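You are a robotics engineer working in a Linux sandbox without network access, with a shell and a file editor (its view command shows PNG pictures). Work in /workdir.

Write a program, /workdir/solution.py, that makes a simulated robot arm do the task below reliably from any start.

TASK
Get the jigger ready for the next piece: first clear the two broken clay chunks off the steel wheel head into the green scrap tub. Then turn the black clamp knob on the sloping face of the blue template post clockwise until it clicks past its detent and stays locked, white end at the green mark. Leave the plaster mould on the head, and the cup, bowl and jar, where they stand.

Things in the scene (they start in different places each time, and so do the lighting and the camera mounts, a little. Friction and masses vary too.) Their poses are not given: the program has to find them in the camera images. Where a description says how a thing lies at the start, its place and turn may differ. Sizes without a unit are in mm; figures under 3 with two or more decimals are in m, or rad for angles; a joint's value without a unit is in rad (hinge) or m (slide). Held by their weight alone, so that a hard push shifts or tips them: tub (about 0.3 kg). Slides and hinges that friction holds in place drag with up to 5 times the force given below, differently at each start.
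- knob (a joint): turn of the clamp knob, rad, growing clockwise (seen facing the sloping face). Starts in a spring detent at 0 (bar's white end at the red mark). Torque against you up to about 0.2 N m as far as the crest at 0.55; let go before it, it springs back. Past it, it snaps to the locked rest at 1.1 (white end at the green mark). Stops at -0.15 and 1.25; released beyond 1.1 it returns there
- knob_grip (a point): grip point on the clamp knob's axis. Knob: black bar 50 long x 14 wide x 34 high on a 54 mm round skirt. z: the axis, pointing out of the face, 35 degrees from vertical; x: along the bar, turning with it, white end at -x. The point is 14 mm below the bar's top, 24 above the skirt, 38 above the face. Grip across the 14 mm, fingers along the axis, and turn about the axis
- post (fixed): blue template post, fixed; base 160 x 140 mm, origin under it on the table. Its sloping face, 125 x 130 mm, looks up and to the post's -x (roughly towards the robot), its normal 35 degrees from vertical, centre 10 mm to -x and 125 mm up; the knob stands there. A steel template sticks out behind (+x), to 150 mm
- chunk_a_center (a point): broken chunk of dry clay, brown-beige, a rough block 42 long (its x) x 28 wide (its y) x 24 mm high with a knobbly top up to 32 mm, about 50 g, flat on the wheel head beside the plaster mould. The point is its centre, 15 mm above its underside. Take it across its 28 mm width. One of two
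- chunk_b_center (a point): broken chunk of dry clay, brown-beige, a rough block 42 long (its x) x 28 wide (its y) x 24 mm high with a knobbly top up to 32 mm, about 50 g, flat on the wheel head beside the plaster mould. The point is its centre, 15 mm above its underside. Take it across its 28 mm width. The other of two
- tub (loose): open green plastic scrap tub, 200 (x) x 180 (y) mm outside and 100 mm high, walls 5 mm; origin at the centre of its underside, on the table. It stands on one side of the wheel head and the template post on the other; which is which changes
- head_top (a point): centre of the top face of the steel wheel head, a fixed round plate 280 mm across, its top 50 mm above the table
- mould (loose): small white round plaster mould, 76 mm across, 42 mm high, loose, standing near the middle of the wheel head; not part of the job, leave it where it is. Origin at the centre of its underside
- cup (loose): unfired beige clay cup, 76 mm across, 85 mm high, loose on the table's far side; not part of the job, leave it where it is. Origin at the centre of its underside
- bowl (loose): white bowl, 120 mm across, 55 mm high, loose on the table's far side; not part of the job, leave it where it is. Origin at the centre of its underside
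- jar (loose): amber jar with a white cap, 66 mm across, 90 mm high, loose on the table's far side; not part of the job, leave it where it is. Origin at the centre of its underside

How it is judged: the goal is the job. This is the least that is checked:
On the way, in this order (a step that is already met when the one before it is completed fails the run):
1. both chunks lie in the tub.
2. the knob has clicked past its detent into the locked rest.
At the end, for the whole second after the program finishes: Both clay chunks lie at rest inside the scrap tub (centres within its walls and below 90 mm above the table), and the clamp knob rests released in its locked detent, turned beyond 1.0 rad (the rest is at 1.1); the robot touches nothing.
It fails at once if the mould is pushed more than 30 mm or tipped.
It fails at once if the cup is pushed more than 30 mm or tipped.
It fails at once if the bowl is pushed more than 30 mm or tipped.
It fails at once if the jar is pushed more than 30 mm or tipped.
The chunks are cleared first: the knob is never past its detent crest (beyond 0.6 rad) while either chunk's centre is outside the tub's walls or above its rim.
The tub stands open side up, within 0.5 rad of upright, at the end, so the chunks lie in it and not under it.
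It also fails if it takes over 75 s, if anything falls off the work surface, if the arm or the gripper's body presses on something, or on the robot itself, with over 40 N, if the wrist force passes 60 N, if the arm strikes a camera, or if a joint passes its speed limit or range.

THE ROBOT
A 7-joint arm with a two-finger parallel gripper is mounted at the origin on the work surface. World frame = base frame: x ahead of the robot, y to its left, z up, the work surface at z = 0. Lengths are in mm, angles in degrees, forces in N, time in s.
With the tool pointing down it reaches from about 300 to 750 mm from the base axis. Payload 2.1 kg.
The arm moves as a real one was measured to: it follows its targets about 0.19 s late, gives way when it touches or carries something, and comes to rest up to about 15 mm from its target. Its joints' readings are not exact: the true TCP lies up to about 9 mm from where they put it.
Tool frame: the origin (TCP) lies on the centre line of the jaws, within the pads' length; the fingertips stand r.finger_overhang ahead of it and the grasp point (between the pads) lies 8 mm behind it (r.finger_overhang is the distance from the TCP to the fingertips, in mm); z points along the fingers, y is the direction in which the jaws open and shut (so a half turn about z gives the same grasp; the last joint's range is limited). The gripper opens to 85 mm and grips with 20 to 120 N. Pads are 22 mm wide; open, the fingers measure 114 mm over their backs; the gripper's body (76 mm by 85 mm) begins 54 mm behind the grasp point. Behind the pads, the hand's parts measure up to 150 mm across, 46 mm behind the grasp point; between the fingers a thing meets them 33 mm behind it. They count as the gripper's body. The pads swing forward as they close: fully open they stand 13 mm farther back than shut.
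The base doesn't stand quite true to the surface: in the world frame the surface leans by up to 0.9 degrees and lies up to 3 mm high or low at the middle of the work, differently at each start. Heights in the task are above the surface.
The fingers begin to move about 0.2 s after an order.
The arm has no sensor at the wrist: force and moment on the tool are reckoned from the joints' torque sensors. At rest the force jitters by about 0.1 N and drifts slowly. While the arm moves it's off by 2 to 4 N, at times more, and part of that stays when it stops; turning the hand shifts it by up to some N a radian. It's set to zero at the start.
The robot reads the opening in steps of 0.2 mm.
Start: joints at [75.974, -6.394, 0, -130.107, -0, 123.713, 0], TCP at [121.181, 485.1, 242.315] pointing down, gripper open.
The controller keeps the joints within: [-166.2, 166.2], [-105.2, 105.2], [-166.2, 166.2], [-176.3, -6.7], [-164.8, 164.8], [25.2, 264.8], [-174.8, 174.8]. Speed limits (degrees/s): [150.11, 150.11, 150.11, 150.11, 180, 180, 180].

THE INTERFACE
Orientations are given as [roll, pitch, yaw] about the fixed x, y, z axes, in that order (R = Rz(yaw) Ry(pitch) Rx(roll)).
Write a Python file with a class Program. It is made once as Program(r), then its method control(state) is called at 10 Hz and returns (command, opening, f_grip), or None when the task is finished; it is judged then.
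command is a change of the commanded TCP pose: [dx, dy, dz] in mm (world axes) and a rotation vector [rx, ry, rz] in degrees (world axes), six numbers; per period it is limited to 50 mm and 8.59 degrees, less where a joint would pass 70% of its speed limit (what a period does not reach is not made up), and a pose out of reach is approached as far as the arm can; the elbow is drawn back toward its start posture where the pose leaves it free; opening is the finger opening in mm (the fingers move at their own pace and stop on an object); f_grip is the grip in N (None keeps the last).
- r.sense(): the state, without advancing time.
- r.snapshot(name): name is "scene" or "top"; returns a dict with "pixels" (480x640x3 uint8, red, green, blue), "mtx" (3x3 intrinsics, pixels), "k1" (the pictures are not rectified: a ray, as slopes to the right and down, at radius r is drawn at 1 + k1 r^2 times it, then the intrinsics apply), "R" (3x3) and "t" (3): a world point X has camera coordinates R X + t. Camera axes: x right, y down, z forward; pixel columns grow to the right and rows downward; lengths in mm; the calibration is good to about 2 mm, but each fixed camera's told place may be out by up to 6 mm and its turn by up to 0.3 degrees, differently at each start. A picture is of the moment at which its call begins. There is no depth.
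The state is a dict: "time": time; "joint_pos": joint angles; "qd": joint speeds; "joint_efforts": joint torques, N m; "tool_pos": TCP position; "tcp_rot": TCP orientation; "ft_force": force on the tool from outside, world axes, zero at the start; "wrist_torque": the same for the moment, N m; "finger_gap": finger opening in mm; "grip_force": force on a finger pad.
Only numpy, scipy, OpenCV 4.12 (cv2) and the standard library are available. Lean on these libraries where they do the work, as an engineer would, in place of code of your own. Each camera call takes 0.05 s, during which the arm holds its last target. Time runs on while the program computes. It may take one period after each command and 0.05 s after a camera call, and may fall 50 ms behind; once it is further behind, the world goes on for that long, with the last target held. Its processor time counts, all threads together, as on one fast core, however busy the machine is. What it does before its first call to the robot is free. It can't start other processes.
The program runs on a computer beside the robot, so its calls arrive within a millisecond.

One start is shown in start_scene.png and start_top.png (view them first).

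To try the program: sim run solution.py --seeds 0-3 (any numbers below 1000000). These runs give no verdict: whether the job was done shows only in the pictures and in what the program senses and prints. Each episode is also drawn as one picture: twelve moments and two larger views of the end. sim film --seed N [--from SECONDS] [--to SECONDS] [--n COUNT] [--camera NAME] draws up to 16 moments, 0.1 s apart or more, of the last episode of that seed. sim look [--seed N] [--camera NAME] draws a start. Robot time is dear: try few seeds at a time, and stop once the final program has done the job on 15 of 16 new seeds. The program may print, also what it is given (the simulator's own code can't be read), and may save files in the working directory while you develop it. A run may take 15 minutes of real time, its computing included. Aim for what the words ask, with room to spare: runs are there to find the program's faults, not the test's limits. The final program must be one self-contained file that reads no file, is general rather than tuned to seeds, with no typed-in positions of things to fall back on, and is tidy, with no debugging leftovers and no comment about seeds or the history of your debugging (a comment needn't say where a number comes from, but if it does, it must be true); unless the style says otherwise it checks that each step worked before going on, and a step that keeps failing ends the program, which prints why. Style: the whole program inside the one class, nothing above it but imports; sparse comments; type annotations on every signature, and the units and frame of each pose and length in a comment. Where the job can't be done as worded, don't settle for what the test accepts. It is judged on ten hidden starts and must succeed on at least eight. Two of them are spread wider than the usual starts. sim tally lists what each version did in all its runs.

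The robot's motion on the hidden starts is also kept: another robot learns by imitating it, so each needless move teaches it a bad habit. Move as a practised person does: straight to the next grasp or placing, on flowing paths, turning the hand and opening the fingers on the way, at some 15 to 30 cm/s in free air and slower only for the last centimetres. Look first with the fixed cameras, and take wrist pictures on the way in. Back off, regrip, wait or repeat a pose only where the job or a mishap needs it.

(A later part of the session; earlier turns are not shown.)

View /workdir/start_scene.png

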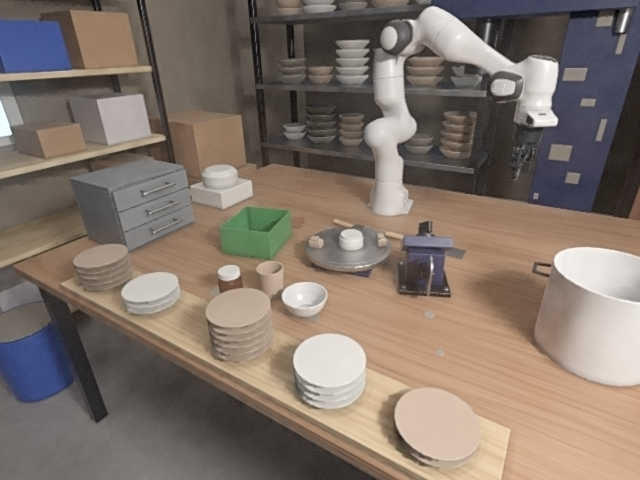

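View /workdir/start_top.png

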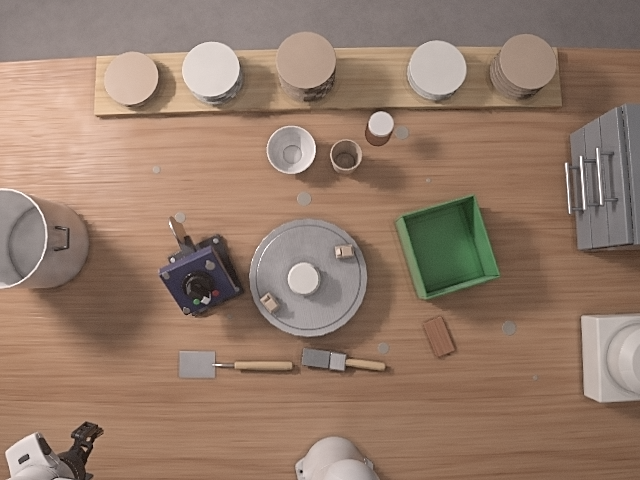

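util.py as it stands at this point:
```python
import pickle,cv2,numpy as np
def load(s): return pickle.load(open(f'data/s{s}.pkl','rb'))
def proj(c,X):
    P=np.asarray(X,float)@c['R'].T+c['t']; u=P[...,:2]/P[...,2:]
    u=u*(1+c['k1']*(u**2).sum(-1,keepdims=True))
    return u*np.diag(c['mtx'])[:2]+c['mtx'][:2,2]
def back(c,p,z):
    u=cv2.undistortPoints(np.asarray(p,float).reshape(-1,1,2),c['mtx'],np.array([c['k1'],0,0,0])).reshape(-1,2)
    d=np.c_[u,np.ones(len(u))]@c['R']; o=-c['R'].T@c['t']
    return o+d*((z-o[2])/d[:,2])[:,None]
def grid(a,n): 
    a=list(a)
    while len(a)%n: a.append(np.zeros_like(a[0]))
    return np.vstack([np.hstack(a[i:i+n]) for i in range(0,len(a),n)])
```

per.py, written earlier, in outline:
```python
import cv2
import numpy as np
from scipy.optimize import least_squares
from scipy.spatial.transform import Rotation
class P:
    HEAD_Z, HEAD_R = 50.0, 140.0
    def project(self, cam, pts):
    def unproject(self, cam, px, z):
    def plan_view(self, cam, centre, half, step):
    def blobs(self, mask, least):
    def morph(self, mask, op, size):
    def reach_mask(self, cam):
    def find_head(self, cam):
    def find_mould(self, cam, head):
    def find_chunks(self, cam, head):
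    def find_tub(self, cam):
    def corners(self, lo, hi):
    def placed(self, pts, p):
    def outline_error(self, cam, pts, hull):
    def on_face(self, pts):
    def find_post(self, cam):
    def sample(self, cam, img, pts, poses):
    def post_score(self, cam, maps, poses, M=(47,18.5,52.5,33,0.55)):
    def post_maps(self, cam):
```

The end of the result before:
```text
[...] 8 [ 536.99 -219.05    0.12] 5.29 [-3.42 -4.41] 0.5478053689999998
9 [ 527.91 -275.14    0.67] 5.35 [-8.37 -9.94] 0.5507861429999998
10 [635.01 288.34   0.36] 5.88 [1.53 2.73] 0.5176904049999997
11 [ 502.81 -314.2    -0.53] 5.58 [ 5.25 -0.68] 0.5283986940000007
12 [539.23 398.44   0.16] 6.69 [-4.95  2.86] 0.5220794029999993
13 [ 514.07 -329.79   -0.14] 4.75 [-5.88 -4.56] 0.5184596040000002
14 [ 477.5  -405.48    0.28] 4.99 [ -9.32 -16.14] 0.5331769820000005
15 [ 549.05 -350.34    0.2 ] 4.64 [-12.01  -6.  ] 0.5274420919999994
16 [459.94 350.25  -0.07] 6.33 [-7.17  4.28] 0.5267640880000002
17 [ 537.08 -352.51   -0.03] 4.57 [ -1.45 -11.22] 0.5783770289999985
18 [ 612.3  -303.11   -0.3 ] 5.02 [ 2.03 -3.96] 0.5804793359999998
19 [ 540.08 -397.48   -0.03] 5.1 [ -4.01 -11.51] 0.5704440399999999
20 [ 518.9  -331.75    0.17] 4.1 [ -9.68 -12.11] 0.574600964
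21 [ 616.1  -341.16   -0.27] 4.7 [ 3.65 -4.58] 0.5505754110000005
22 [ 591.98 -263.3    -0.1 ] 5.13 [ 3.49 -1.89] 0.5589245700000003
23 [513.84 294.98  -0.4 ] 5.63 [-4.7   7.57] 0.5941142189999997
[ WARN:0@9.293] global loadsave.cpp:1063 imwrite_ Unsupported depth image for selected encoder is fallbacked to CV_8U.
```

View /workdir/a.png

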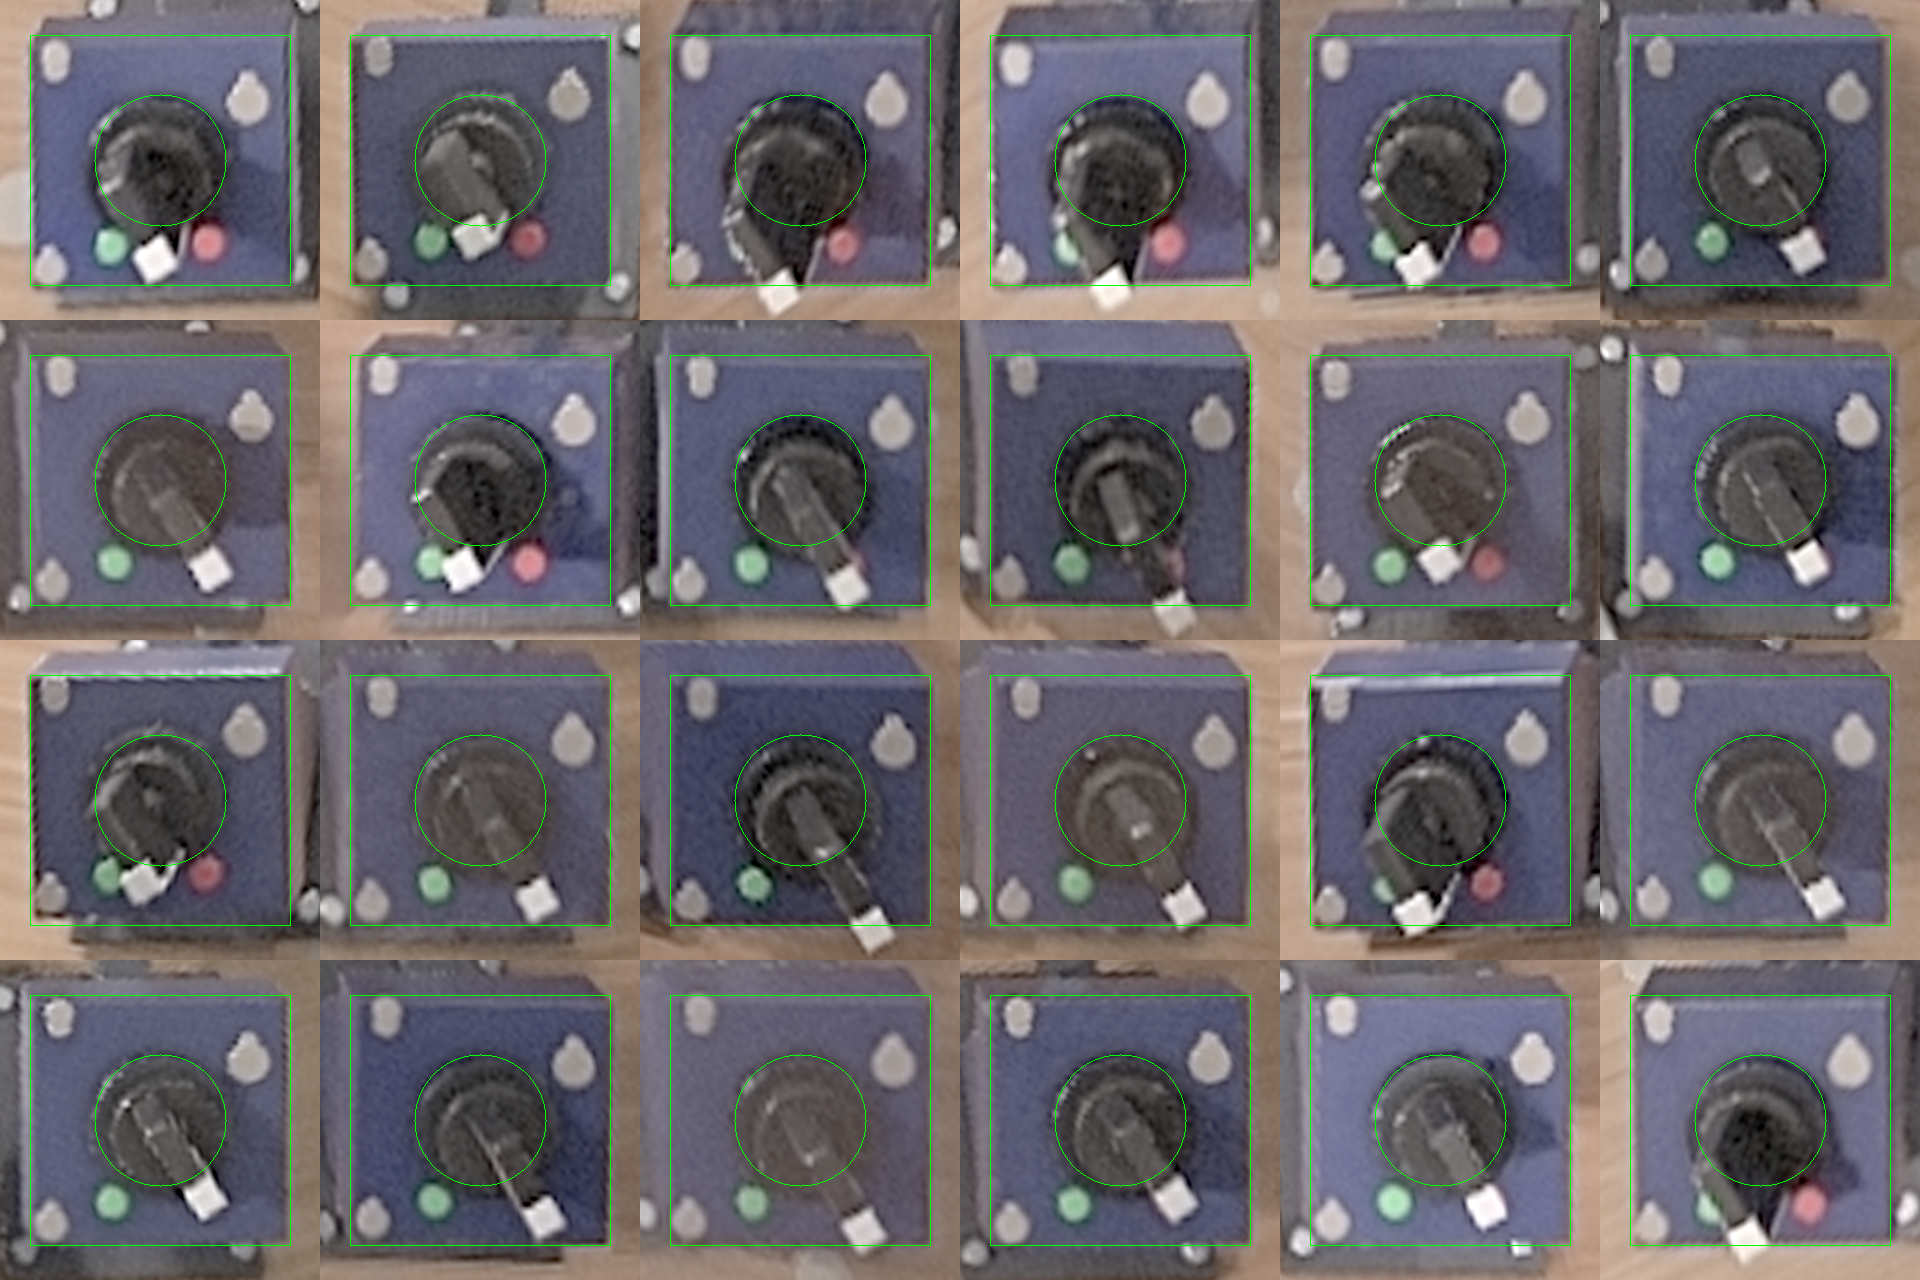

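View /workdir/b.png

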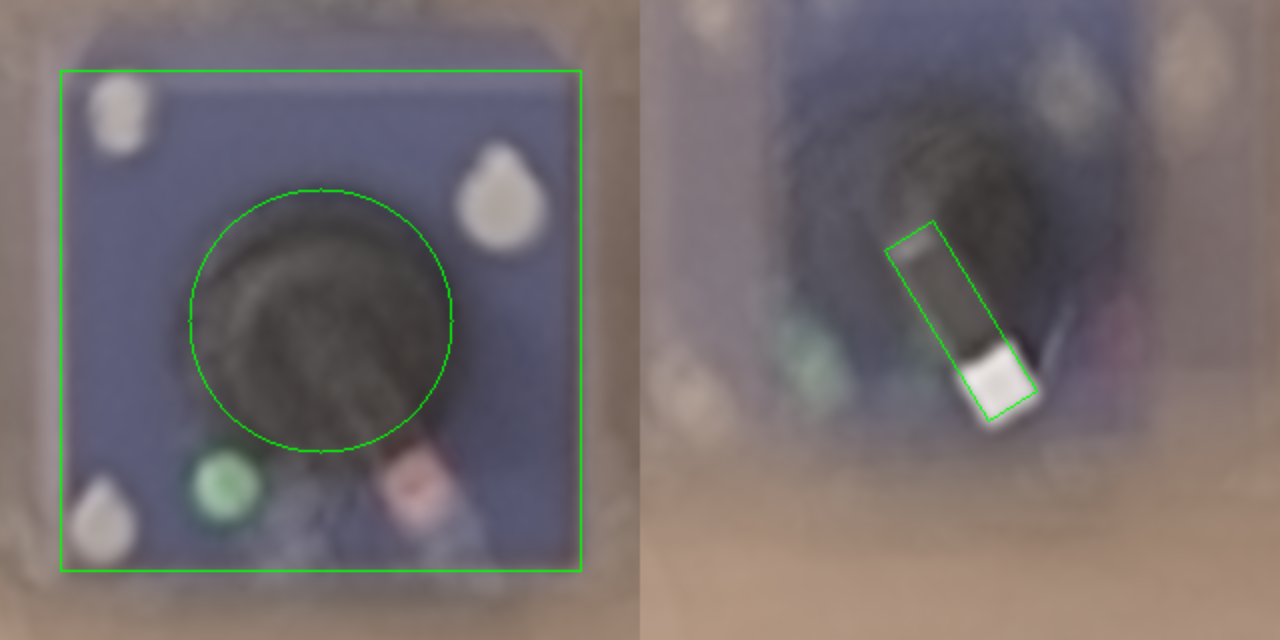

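```bash
cd /workdir; cat > t3.py <<'E'
from util import *
from per import *
p=P();A=[];B=[]
for s in range(24):
    c=load(s)['top']
    h,hs=p.find_head(c); ch,img,mask=p.find_chunks(c,h)
    for k in ch:
        im,pts=p.plan_view(c,np.r_[k[0],72],35,1)
        g=cv2.GaussianBlur(im[...,0],(0,0),1.2); z=cv2.Scharr(g,-1,0,1)+1j*cv2.Scharr(g,-1,1,0)
        near=np.linalg.norm(pts[...,:2]-k[0],axis=2)<27
        a=k[1]+np.angle((np.abs(z)**2*np.exp(4j*(np.angle(z)-k[1])))[near].sum())/4
        im,_=p.plan_view(c,np.r_[k[0],72],35,1/3); im=np.clip(im[...,::-1],0,255).astype(np.uint8).copy()
        for ang,col in((k[1],(0,0,255)),(a,(0,255,0))):
            cv2.polylines(im,[cv2.boxPoints(((105,105),(126+20,84+20),90-np.degrees(ang))).round().astype(int)],True,col)
        A.append(im)
    t,_=p.find_tub(c); im=cv2.resize(c['pixels'][...,::-1],None,fx=2,fy=2)
    for q in p.project(c,p.placed(p.corners([-100,-90,0],[100,90,100]),t)): cv2.circle(im,(q*2+.5).round().astype(int),2,(0,0,255),-1)
    x,y=(2*p.project(c,[t[0],t[1],80])).astype(int);B.append(im[y-140:y+140,x-140:x+140])
a=grid(A,8);b=grid(B[:12],6);cv2.imwrite('a.png',np.vstack([a[:,:1680],b]))
E
python3 t3.py
cat > probe.py <<'E'
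import numpy as np, pickle
from collections import deque
from scipy.spatial.transform import Rotation as Ro
class Program:
    def __init__(s,r):
        s.r=r; s.st=r.sense(); s.log=[]; s.pics=[]
        s.raw=np.array([121.181,485.1,242.315,0,0,75.974]); s.q=deque([s.raw]*5,5); s.cmd=s.raw.copy(); s.op=85; s.g=s.job()
    def rot(s,p): return Ro.from_rotvec([p[3],p[4],0],degrees=True)*Ro.from_euler('xz',[180,p[5]],degrees=True)
    def tick(s):
        s.q.append(s.raw); ref=np.mean(s.q,0); d=np.r_[ref[:3]-s.cmd[:3],(s.rot(ref)*s.rot(s.cmd).inv()).as_rotvec(degrees=True)]; s.cmd=ref
        s.log.append((ref,s.st,s.op)); yield d,s.op,40
    def go(s,p,v):
        p=np.array(p,float); n=int(np.ceil(max(np.linalg.norm((p-s.raw)[:3])/v,np.linalg.norm((p-s.raw)[3:])/70)*10))
        for s.raw in np.linspace(s.raw,p,n+1)[1:]: yield from s.tick()
    def wait(s,n):
        for _ in range(n): yield from s.tick()
        s.pics.append((s.r.sense(),s.r.snapshot('top'),s.r.snapshot('scene')))
    def job(s):
        yield from s.wait(0)
        s.op=55
        yield from s.go([330,380,240,0,0,60],250); yield from s.wait(12)
        yield from s.go([520,0,240,0,0,20],250); yield from s.go([520,0,130,0,0,20],150); yield from s.wait(15)
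        yield from s.go([530,10,120,0,0,20],10); yield from s.wait(8)
        yield from s.go([520,0,250,0,0,20],250); s.op=45
        yield from s.go([450,-300,230,0,-35,30],250); yield from s.wait(12)
        yield from s.go([450,-300,230,0,-35,-30],250); yield from s.wait(12)
        k=int(abs(s.pics[0][1]['t'][0])*1e4);print(k)
        pickle.dump((s.log,s.pics),open(f'data/p{k}.pkl','wb'))
    def control(s,st):
        s.st=st; return next(s.g,None)
E
sim run probe.py --seeds 0-2; python3 - <<'E'
import pickle,numpy as np
from probe import *
np.set_printoptions(precision=1,suppress=True,linewidth=200,floatmode='fixed')
log,pics=pickle.load(open('data/p58732.pkl','rb'))
for i,(ref,st,op) in enumerate(log):
    if i%2: continue
    r2=log[max(i-2,0)][0]
    print(round(st['time'],2),ref,'e',st['tool_pos']-r2[:3],(Ro.from_euler('xyz',st['tcp_rot'],degrees=True)*Program.rot(0,r2).inv()).as_rotvec(degrees=True),'F',st['ft_force'],st['finger_gap'])
E
```

View /workdir/a.png

```text
seed 0: ran (15.9 s)
  peaks (forces smoothed over 0.04 s; joint_speed as a share of its limit): {'wrist_N': 1.48, 'joint_speed': 0.48}
  printed:
    58732
seed 1: ran (15.9 s)
  peaks (forces smoothed over 0.04 s; joint_speed as a share of its limit): {'wrist_N': 1.49, 'joint_speed': 0.48}
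  printed:
    282013
seed 2: ran (15.9 s)
  peaks (forces smoothed over 0.04 s; joint_speed as a share of its limit): {'wrist_N': 1.51, 'joint_speed': 0.48}
  printed:
    73145
seed 0 drawn, picture: /workdir/pics/film_27_0.png
seed 1 drawn, picture: /workdir/pics/film_27_1.png
seed 2 drawn, picture: /workdir/pics/film_27_2.png
3 run
0.0 [125.4 483.0 242.3   0.0   0.0  75.7] e [-4.3  1.8 -1.0] [-0.1  0.0  0.3] F [0.0 0.0 0.0] 85.491
0.3 [146.2 472.5 242.0   0.0   0.0  74.1] e [-3.8  1.6 -1.1] [-0.1  0.0  0.3] F [-0.9 -0.7  0.3] 85.491
0.5 [183.8 453.6 241.6   0.0   0.0  71.2] e [-13.2   7.8  -2.3] [-0.3  0.2  0.5] F [-1.4  0.2 -0.7] 58.995
0.7 [225.6 432.6 241.2   0.0   0.0  68.0] e [-19.2  13.8  -4.8] [-0.5  0.5  0.6] F [-1.5  0.8 -0.9] 55.062
0.9 [267.4 411.5 240.7   0.0   0.0  64.8] e [-16.4  13.8  -5.4] [-0.6  0.7  0.5] F [ 0.1  0.8 -1.0] 55.062
1.1 [304.9 392.6 240.3   0.0   0.0  61.9] e [-15.5  11.8  -4.8] [-0.5  0.8  0.4] F [ 0.2  0.5 -0.9] 55.062
1.3 [325.8 382.1 240.0   0.0   0.0  60.3] e [-16.1   6.3  -4.7] [-0.4  0.9  0.2] F [-0.1  0.1 -0.2] 55.062
1.5 [330.0 380.0 240.0   0.0   0.0  60.0] e [-11.7  -0.8  -3.1] [-0.1  0.9 -0.3] F [ 1.0  0.5 -0.7] 55.062
1.7 [330.0 380.0 240.0   0.0   0.0  60.0] e [-6.0 -4.5 -1.9] [-0.0  0.8 -0.8] F [ 0.6  0.2 -0.9] 55.062
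1.9 [330.0 380.0 240.0   0.0   0.0  60.0] e [-5.5 -4.3 -2.4] [-0.1  0.8 -0.8] F [ 1.3  0.4 -1.3] 55.062
2.1 [330.0 380.0 240.0   0.0   0.0  60.0] e [-5.9 -3.8 -2.7] [-0.1  0.8 -0.7] F [ 1.3  0.7 -1.7] 55.062
2.3 [332.2 375.5 240.0   0.0   0.0  59.5] e [-5.6 -4.0 -2.6] [-0.2  0.7 -0.7] F [ 0.7  1.1 -1.6] 55.062
2.6 [343.4 353.2 240.0   0.0   0.0  57.2] e [-6.7 -0.6 -2.5] [-0.2  0.6 -0.4] F [ 0.7  0.9 -1.5] 55.062
2.8 [363.5 312.9 240.0   0.0   0.0  52.9] e [-7.9 12.5 -2.8] [-0.2  0.7  0.3] F [ 0.1  0.4 -0.5] 55.062
3.0 [385.9 268.2 240.0   0.0   0.0  48.2] e [-7.6 24.5 -5.8] [-0.6  0.9  1.1] F [ 0.9  0.7 -1.3] 55.062
3.2 [408.2 223.5 240.0   0.0   0.0  43.5] e [-4.4 23.3 -6.1] [-0.7  1.0  1.1] F [ 0.8  0.1 -0.9] 55.062
3.4 [430.6 178.8 240.0   0.0   0.0  38.8] e [-4.3 20.7 -4.4] [-0.4  1.0  1.1] F [ 0.4  0.1 -0.3] 55.062
3.6 [452.9 134.1 240.0   0.0   0.0  34.1] e [-6.1 20.2 -3.6] [-0.2  1.0  1.1] F [ 1.2 -1.5 -1.5] 55.062
3.8 [475.3  89.4 240.0   0.0   0.0  29.4] e [-9.9 19.5 -4.3] [-0.0  1.1  1.2] F [ 2.0 -1.2 -0.2] 55.062
4.0 [497.6  44.7 240.0   0.0   0.0  24.7] e [-15.7  19.0  -2.9] [0.4 0.9 1.2] F [ 1.6 -0.1 -0.4] 55.062
4.2 [513.3  13.4 231.8   0.0   0.0  21.4] e [-18.1  18.2  -0.6] [0.3 0.4 1.4] F [ 2.5 -1.3  0.3] 55.062
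4.4 [520.0   0.0 212.5   0.0   0.0  20.0] e [-15.4   9.4   4.5] [-0.3  0.3  0.9] F [ 2.5 -2.5 -0.5] 55.062
4.6 [520.0   0.0 185.0   0.0   0.0  20.0] e [-10.7   1.7   9.1] [-0.4  0.3  0.2] F [ 2.7 -2.5  0.7] 55.062
4.8 [520.0   0.0 157.5   0.0   0.0  20.0] e [-4.4 -3.2 13.0] [-0.6  0.5 -0.4] F [ 2.4 -2.3 -0.0] 55.062
5.0 [520.0   0.0 138.2   0.0   0.0  20.0] e [-2.6 -0.9 12.2] [-0.8  0.7 -0.4] F [ 2.3 -2.4 -0.5] 55.062
5.2 [520.0   0.0 130.0   0.0   0.0  20.0] e [-3.0 -0.8  6.4] [-0.9  0.9 -0.4] F [ 2.4 -2.7 -0.2] 55.062
5.4 [520.0   0.0 130.0   0.0   0.0  20.0] e [-2.8 -1.6  0.8] [-0.9  1.0 -0.4] F [ 3.0 -2.2 -0.6] 55.062
5.6 [520.0   0.0 130.0   0.0   0.0  20.0] e [-2.4 -1.6 -1.9] [-0.9  1.0 -0.4] F [ 2.7 -2.7 -0.1] 55.062
5.8 [520.0   0.0 130.0   0.0   0.0  20.0] e [-2.2 -1.3 -2.1] [-0.8  0.9 -0.4] F [ 2.8 -2.7 -0.3] 55.062
6.0 [520.0   0.0 130.0   0.0   0.0  20.0] e [-2.2 -1.0 -2.4] [-0.6  0.9 -0.4] F [ 3.2 -2.6 -0.2] 55.062
6.2 [520.0   0.0 130.0   0.0   0.0  20.0] e [-2.2 -0.6 -2.6] [-0.5  0.9 -0.4] F [ 3.3 -2.5 -0.5] 55.062
6.4 [520.1   0.1 129.9   0.0   0.0  20.0] e [-2.2 -0.3 -2.8] [-0.4  0.9 -0.5] F [ 3.4 -2.5 -0.5] 55.062
6.7 [520.7   0.7 129.3   0.0   0.0  20.0] e [-2.3 -0.2 -2.9] [-0.3  0.9 -0.5] F [ 3.3 -2.1 -0.4] 55.062
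6.9 [521.7   1.7 128.3   0.0   0.0  20.0] e [-2.7 -0.0 -2.4] [-0.2  0.9 -0.4] F [ 2.6 -2.0 -0.1] 55.062
7.1 [522.8   2.8 127.2   0.0   0.0  20.0] e [-3.5 -0.1 -1.5] [-0.1  0.9 -0.4] F [ 2.2 -2.0 -0.4] 55.062
7.3 [523.9   3.9 126.1   0.0   0.0  20.0] e [-4.3  0.1 -0.4] [-0.0  0.8 -0.3] F [ 3.0 -2.6 -0.8] 55.062
7.5 [525.0   5.0 125.0   0.0   0.0  20.0] e [-5.1  0.2  0.3] [ 0.1  0.8 -0.1] F [ 3.5 -2.8 -0.6] 55.062
7.7 [526.1   6.1 123.9   0.0   0.0  20.0] e [-6.0  0.2  0.1] [ 0.1  0.8 -0.0] F [ 3.8 -2.1 -0.7] 55.062
7.9 [527.2   7.2 122.8   0.0   0.0  20.0] e [-6.9  0.2 -0.2] [0.2 0.8 0.1] F [ 3.9 -2.1 -0.2] 55.062
8.1 [528.3   8.3 121.7   0.0   0.0  20.0] e [-7.6  0.2 -0.4] [0.2 0.8 0.2] F [ 3.8 -1.9  0.0] 55.062
8.3 [529.3   9.3 120.7   0.0   0.0  20.0] e [-7.8  0.1 -0.3] [0.2 0.7 0.3] F [ 2.7 -2.7  0.6] 55.062
8.5 [529.9   9.9 120.1   0.0   0.0  20.0] e [-7.7  0.2 -0.3] [0.3 0.7 0.4] F [ 2.8 -2.6  0.4] 55.062
8.7 [530.0  10.0 120.0   0.0   0.0  20.0] e [-7.5  0.4 -0.7] [0.3 0.8 0.4] F [ 2.3 -2.7  0.2] 55.062
8.9 [530.0  10.0 120.0   0.0   0.0  20.0] e [-7.2  0.7 -1.0] [0.3 0.8 0.4] F [ 2.5 -2.5  0.0] 55.062
9.1 [529.7   9.7 124.3   0.0   0.0  20.0] e [-7.0  0.8 -1.0] [0.4 0.8 0.4] F [ 2.2 -2.9  0.1] 55.062
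9.4 [528.0   8.0 146.0   0.0   0.0  20.0] e [-6.0  1.1 -4.8] [0.4 0.7 0.4] F [ 2.1 -2.7 -0.6] 55.062
9.6 [525.0   5.0 185.0   0.0   0.0  20.0] e [  1.5   2.3 -19.9] [ 0.5 -0.0  0.3] F [ 2.3 -2.9 -1.3] 55.062
9.8 [520.9  -2.6 223.7   0.0  -0.5  20.2] e [  6.7   3.6 -32.6] [ 0.6 -0.1  0.3] F [ 3.7 -2.2 -1.2] 55.062
10.0 [513.9 -27.4 243.8   0.0  -3.2  20.9] e [  9.8   7.1 -26.0] [ 0.7 -0.1  0.0] F [ 2.6 -1.9 -1.1] 55.062
10.2 [503.8 -69.2 245.4   0.0  -8.1  22.3] e [ 14.6  16.4 -10.4] [ 0.6  0.4 -0.9] F [ 2.6 -1.4 -0.5] 44.919000000000004
10.4 [ 493.1 -115.4  242.3    0.0  -13.5   23.8] e [15.0 21.9 -0.6] [ 0.6  2.7 -1.4] F [ 4.0 -0.3  1.0] 44.919000000000004
10.6 [ 482.3 -161.5  239.2    0.0  -18.8   25.4] e [13.9 15.3 -2.2] [ 0.1  3.5 -1.5] F [ 3.1 -2.3  0.7] 44.919000000000004
10.8 [ 471.5 -207.7  236.2    0.0  -24.2   26.9] e [10.9 12.9 -4.6] [-0.0  3.8 -1.4] F [ 3.1 -1.6  0.6] 44.919000000000004
11.0 [ 460.8 -253.8  233.1    0.0  -29.6   28.5] e [ 8.7 14.3 -4.3] [ 0.3  3.8 -1.3] F [ 2.7 -0.9  0.3] 44.919000000000004
11.2 [ 453.2 -286.2  230.9    0.0  -33.4   29.5] e [ 4.5 12.6 -3.8] [ 0.6  3.8 -1.4] F [ 1.9 -1.2  0.8] 44.919000000000004
11.4 [ 450.0 -300.0  230.0    0.0  -35.0   30.0] e [-2.0  7.2 -3.9] [ 0.8  2.9 -1.1] F [ 2.2 -2.2  1.6] 44.919000000000004
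11.6 [ 450.0 -300.0  230.0    0.0  -35.0   30.0] e [-7.0  4.8 -6.4] [ 1.0  1.9 -0.6] F [ 1.5 -1.6  2.3] 44.919000000000004
11.8 [ 450.0 -300.0  230.0    0.0  -35.0   30.0] e [-6.9  2.8 -5.7] [ 0.9  1.1 -0.1] F [ 3.0 -1.2  1.7] 44.919000000000004
12.0 [ 450.0 -300.0  230.0    0.0  -35.0   30.0] e [-5.6  3.6 -4.8] [ 1.0  0.8 -0.0] F [ 2.6 -2.0  1.0] 44.919000000000004
12.2 [ 450.0 -300.0  230.0    0.0  -35.0   30.0] e [-3.5  6.0 -4.2] [1.0 0.6 0.1] F [ 2.1 -1.7  1.3] 44.919000000000004
12.5 [ 450.0 -300.0  230.0    0.0  -35.0   26.0] e [-3.4  5.4 -4.3] [0.8 0.6 0.0] F [ 2.3 -1.4  1.9] 44.919000000000004
12.7 [ 450.0 -300.0  230.0    0.0  -35.0   16.7] e [-3.8  4.5 -4.3] [-0.7  0.4  2.0] F [ 2.3 -1.3  1.8] 44.919000000000004
12.9 [ 450.0 -300.0  230.0    0.0  -35.0    3.3] e [-4.3  3.5 -4.0] [-2.5  0.3  4.1] F [ 2.1 -2.5  2.0] 44.919000000000004
13.1 [ 450.0 -300.0  230.0    0.0  -35.0  -10.0] e [-4.2  2.8 -3.8] [-4.0  0.3  5.5] F [ 2.6 -2.1  1.7] 44.919000000000004
13.3 [ 450.0 -300.0  230.0    0.0  -35.0  -22.0] e [-4.2  2.0 -3.8] [-4.5  0.3  5.7] F [ 2.4 -4.4  2.1] 44.919000000000004
13.5 [ 450.0 -300.0  230.0    0.0  -35.0  -28.7] e [-4.3  1.2 -4.0] [-4.4  0.4  5.1] F [ 2.4 -4.0  2.7] 44.919000000000004
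13.7 [ 450.0 -300.0  230.0    0.0  -35.0  -30.0] e [-4.4  0.9 -4.2] [-3.2  0.5  3.3] F [ 2.5 -5.7  1.9] 44.919000000000004
13.9 [ 450.0 -300.0  230.0    0.0  -35.0  -30.0] e [-4.6  0.7 -4.4] [-1.8  0.5  1.2] F [ 1.8 -4.4  2.6] 44.919000000000004
14.1 [ 450.0 -300.0  230.0    0.0  -35.0  -30.0] e [-4.7  0.6 -4.4] [-1.4  0.5  0.6] F [ 1.5 -4.8  2.5] 44.919000000000004
14.3 [ 450.0 -300.0  230.0    0.0  -35.0  -30.0] e [-4.7  0.5 -4.4] [-1.3  0.5  0.4] F [ 1.5 -4.9  2.5] 44.919000000000004
```

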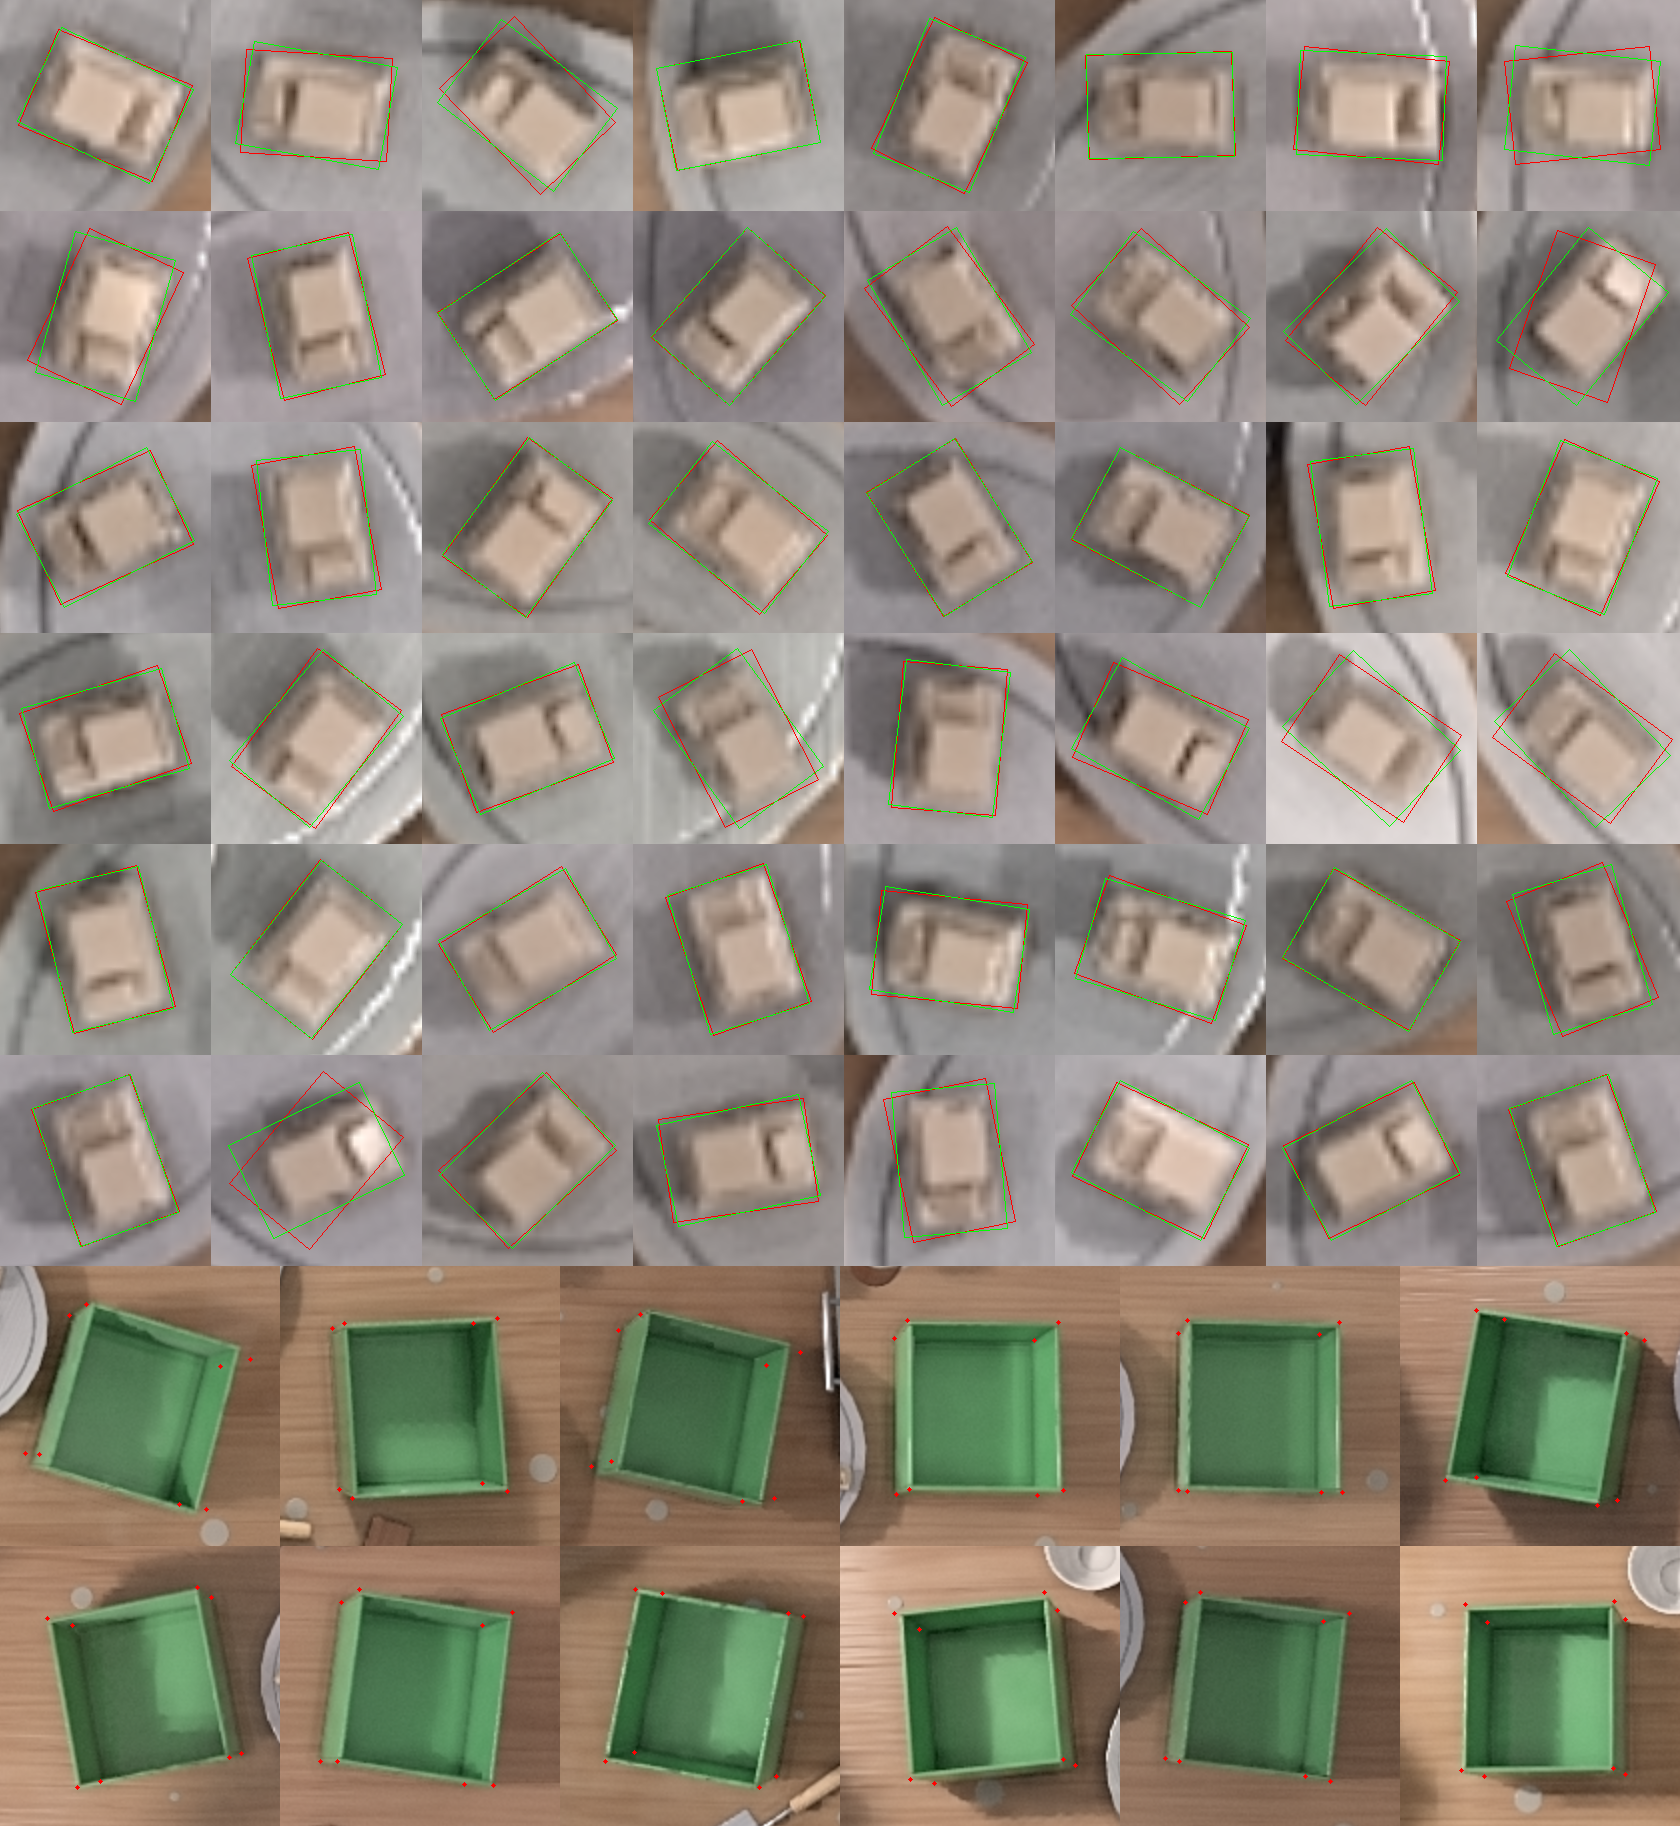

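```bash
cd /workdir; cat > t4.py <<'E'
from util import *
from per import *
p=P();A=[]
for k in (58732,282013,73145):
    log,pics=pickle.load(open(f'data/p{k}.pkl','rb'))
    for cam in(1,2):
      for e in pics:
        st,c=e[0],e[cam]; R=Rotation.from_euler('xyz',st['tcp_rot'],degrees=True); w=st['finger_gap']/2
        tip=11-57.2+np.sqrt(57.5**2-(w-5.7)**2)
        x,y=p.project(c,R.apply([0,0,-40])+st['tool_pos']).astype(int)
        im=cv2.resize(cv2.getRectSubPix(c['pixels'],(61,61),(float(x),float(y)))[...,::-1],None,fx=5,fy=5,interpolation=cv2.INTER_CUBIC)
        im=(255*(im/255)**.7).astype(np.uint8)
        for s in(1,-1):
            q=p.project(c,R.apply(p.corners([-11,s*w,tip-37.5],[11,s*(w+8),tip]))+st['tool_pos'])
            cv2.polylines(im,[cv2.convexHull(((q-[x,y]+30.5)*5).astype(np.int32))],True,(0,255,0))
        A.append(im)
cv2.imwrite('a.png',grid(A,6))
E
python3 t4.py
```

View /workdir/a.png

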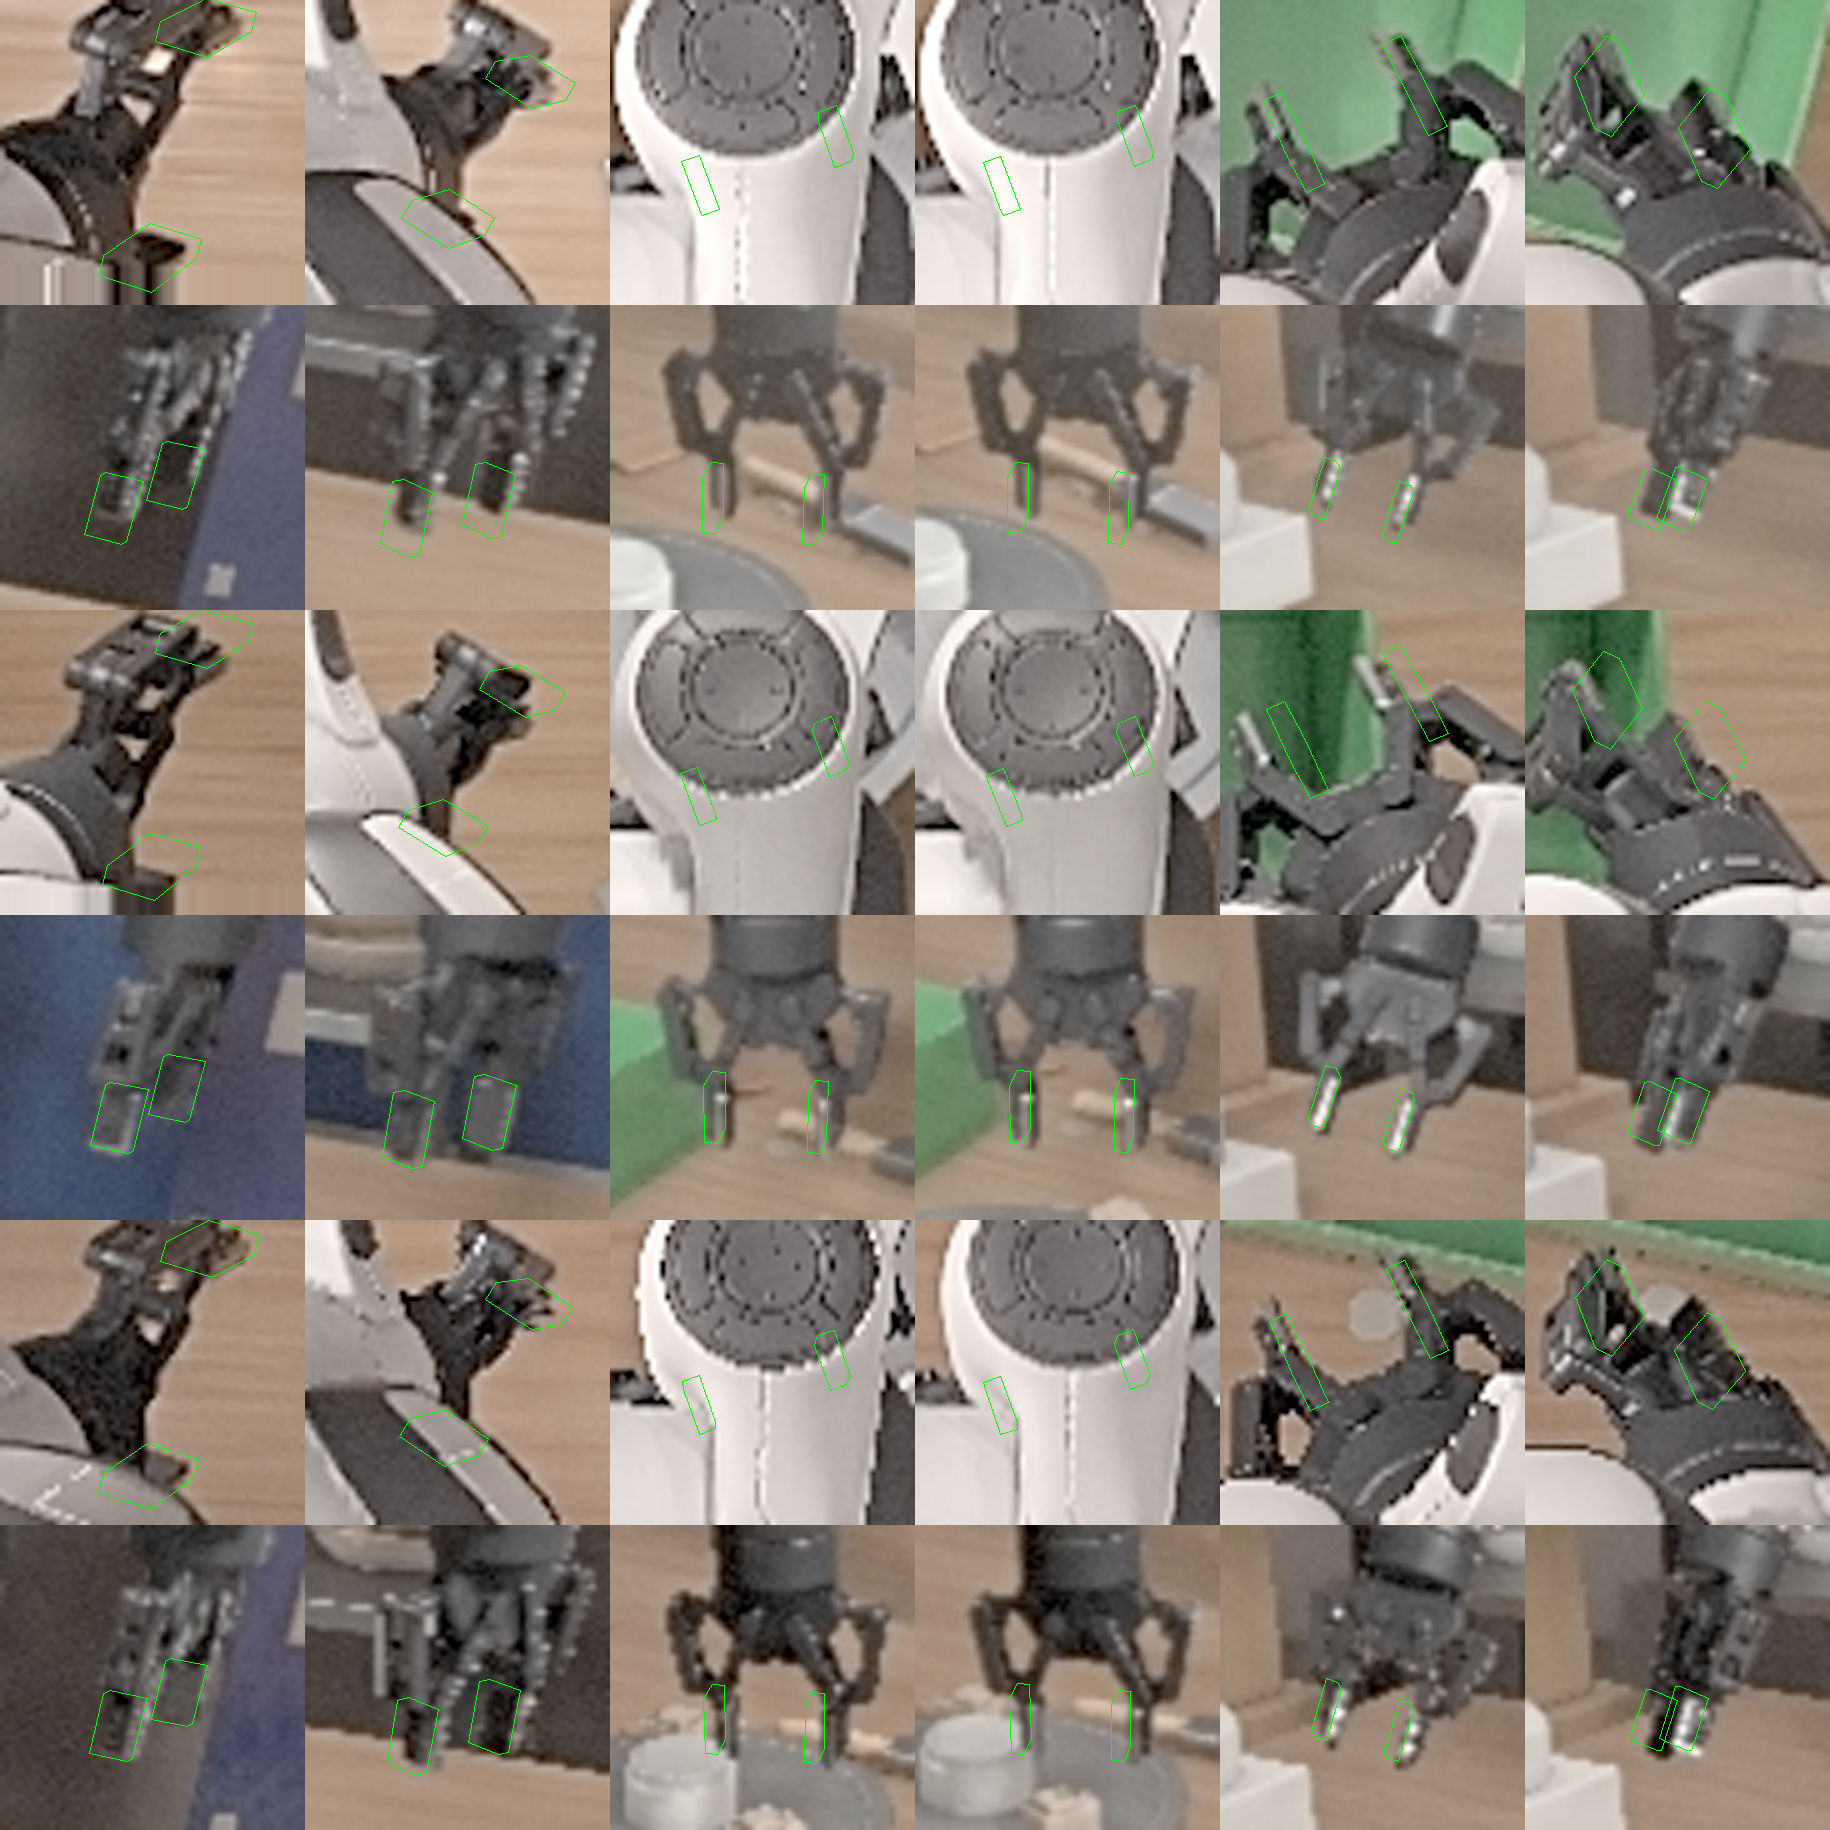

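```bash
cd /workdir; cat > t5.py <<'E'
from util import *
from per import *
p=P();A=[]
for k in (58732,282013,73145):
    log,pics=pickle.load(open(f'data/p{k}.pkl','rb'))
    for cam,i in((1,1),(1,2),(1,4),(2,2)):
        e=pics[i]
        st,c=e[0],e[cam]; R=Rotation.from_euler('xyz',st['tcp_rot'],degrees=True)
        x,y=p.project(c,R.apply([0,0,-300])+st['tool_pos']).astype(int)
        im=cv2.resize(cv2.getRectSubPix(c['pixels'],(151,151),(float(x),float(y)))[...,::-1],None,fx=3,fy=3,interpolation=cv2.INTER_CUBIC)
        for z in(-269.4,-330,-350,-370):
            q=p.project(c,R.apply([0,0,z])+st['tool_pos']); cv2.circle(im,((q-[x,y]+75.5)*3).astype(int),2,(0,255,0),-1)
        A.append(im)
cv2.imwrite('a.png',grid(A,4))
E
python3 t5.py
```

View /workdir/a.png

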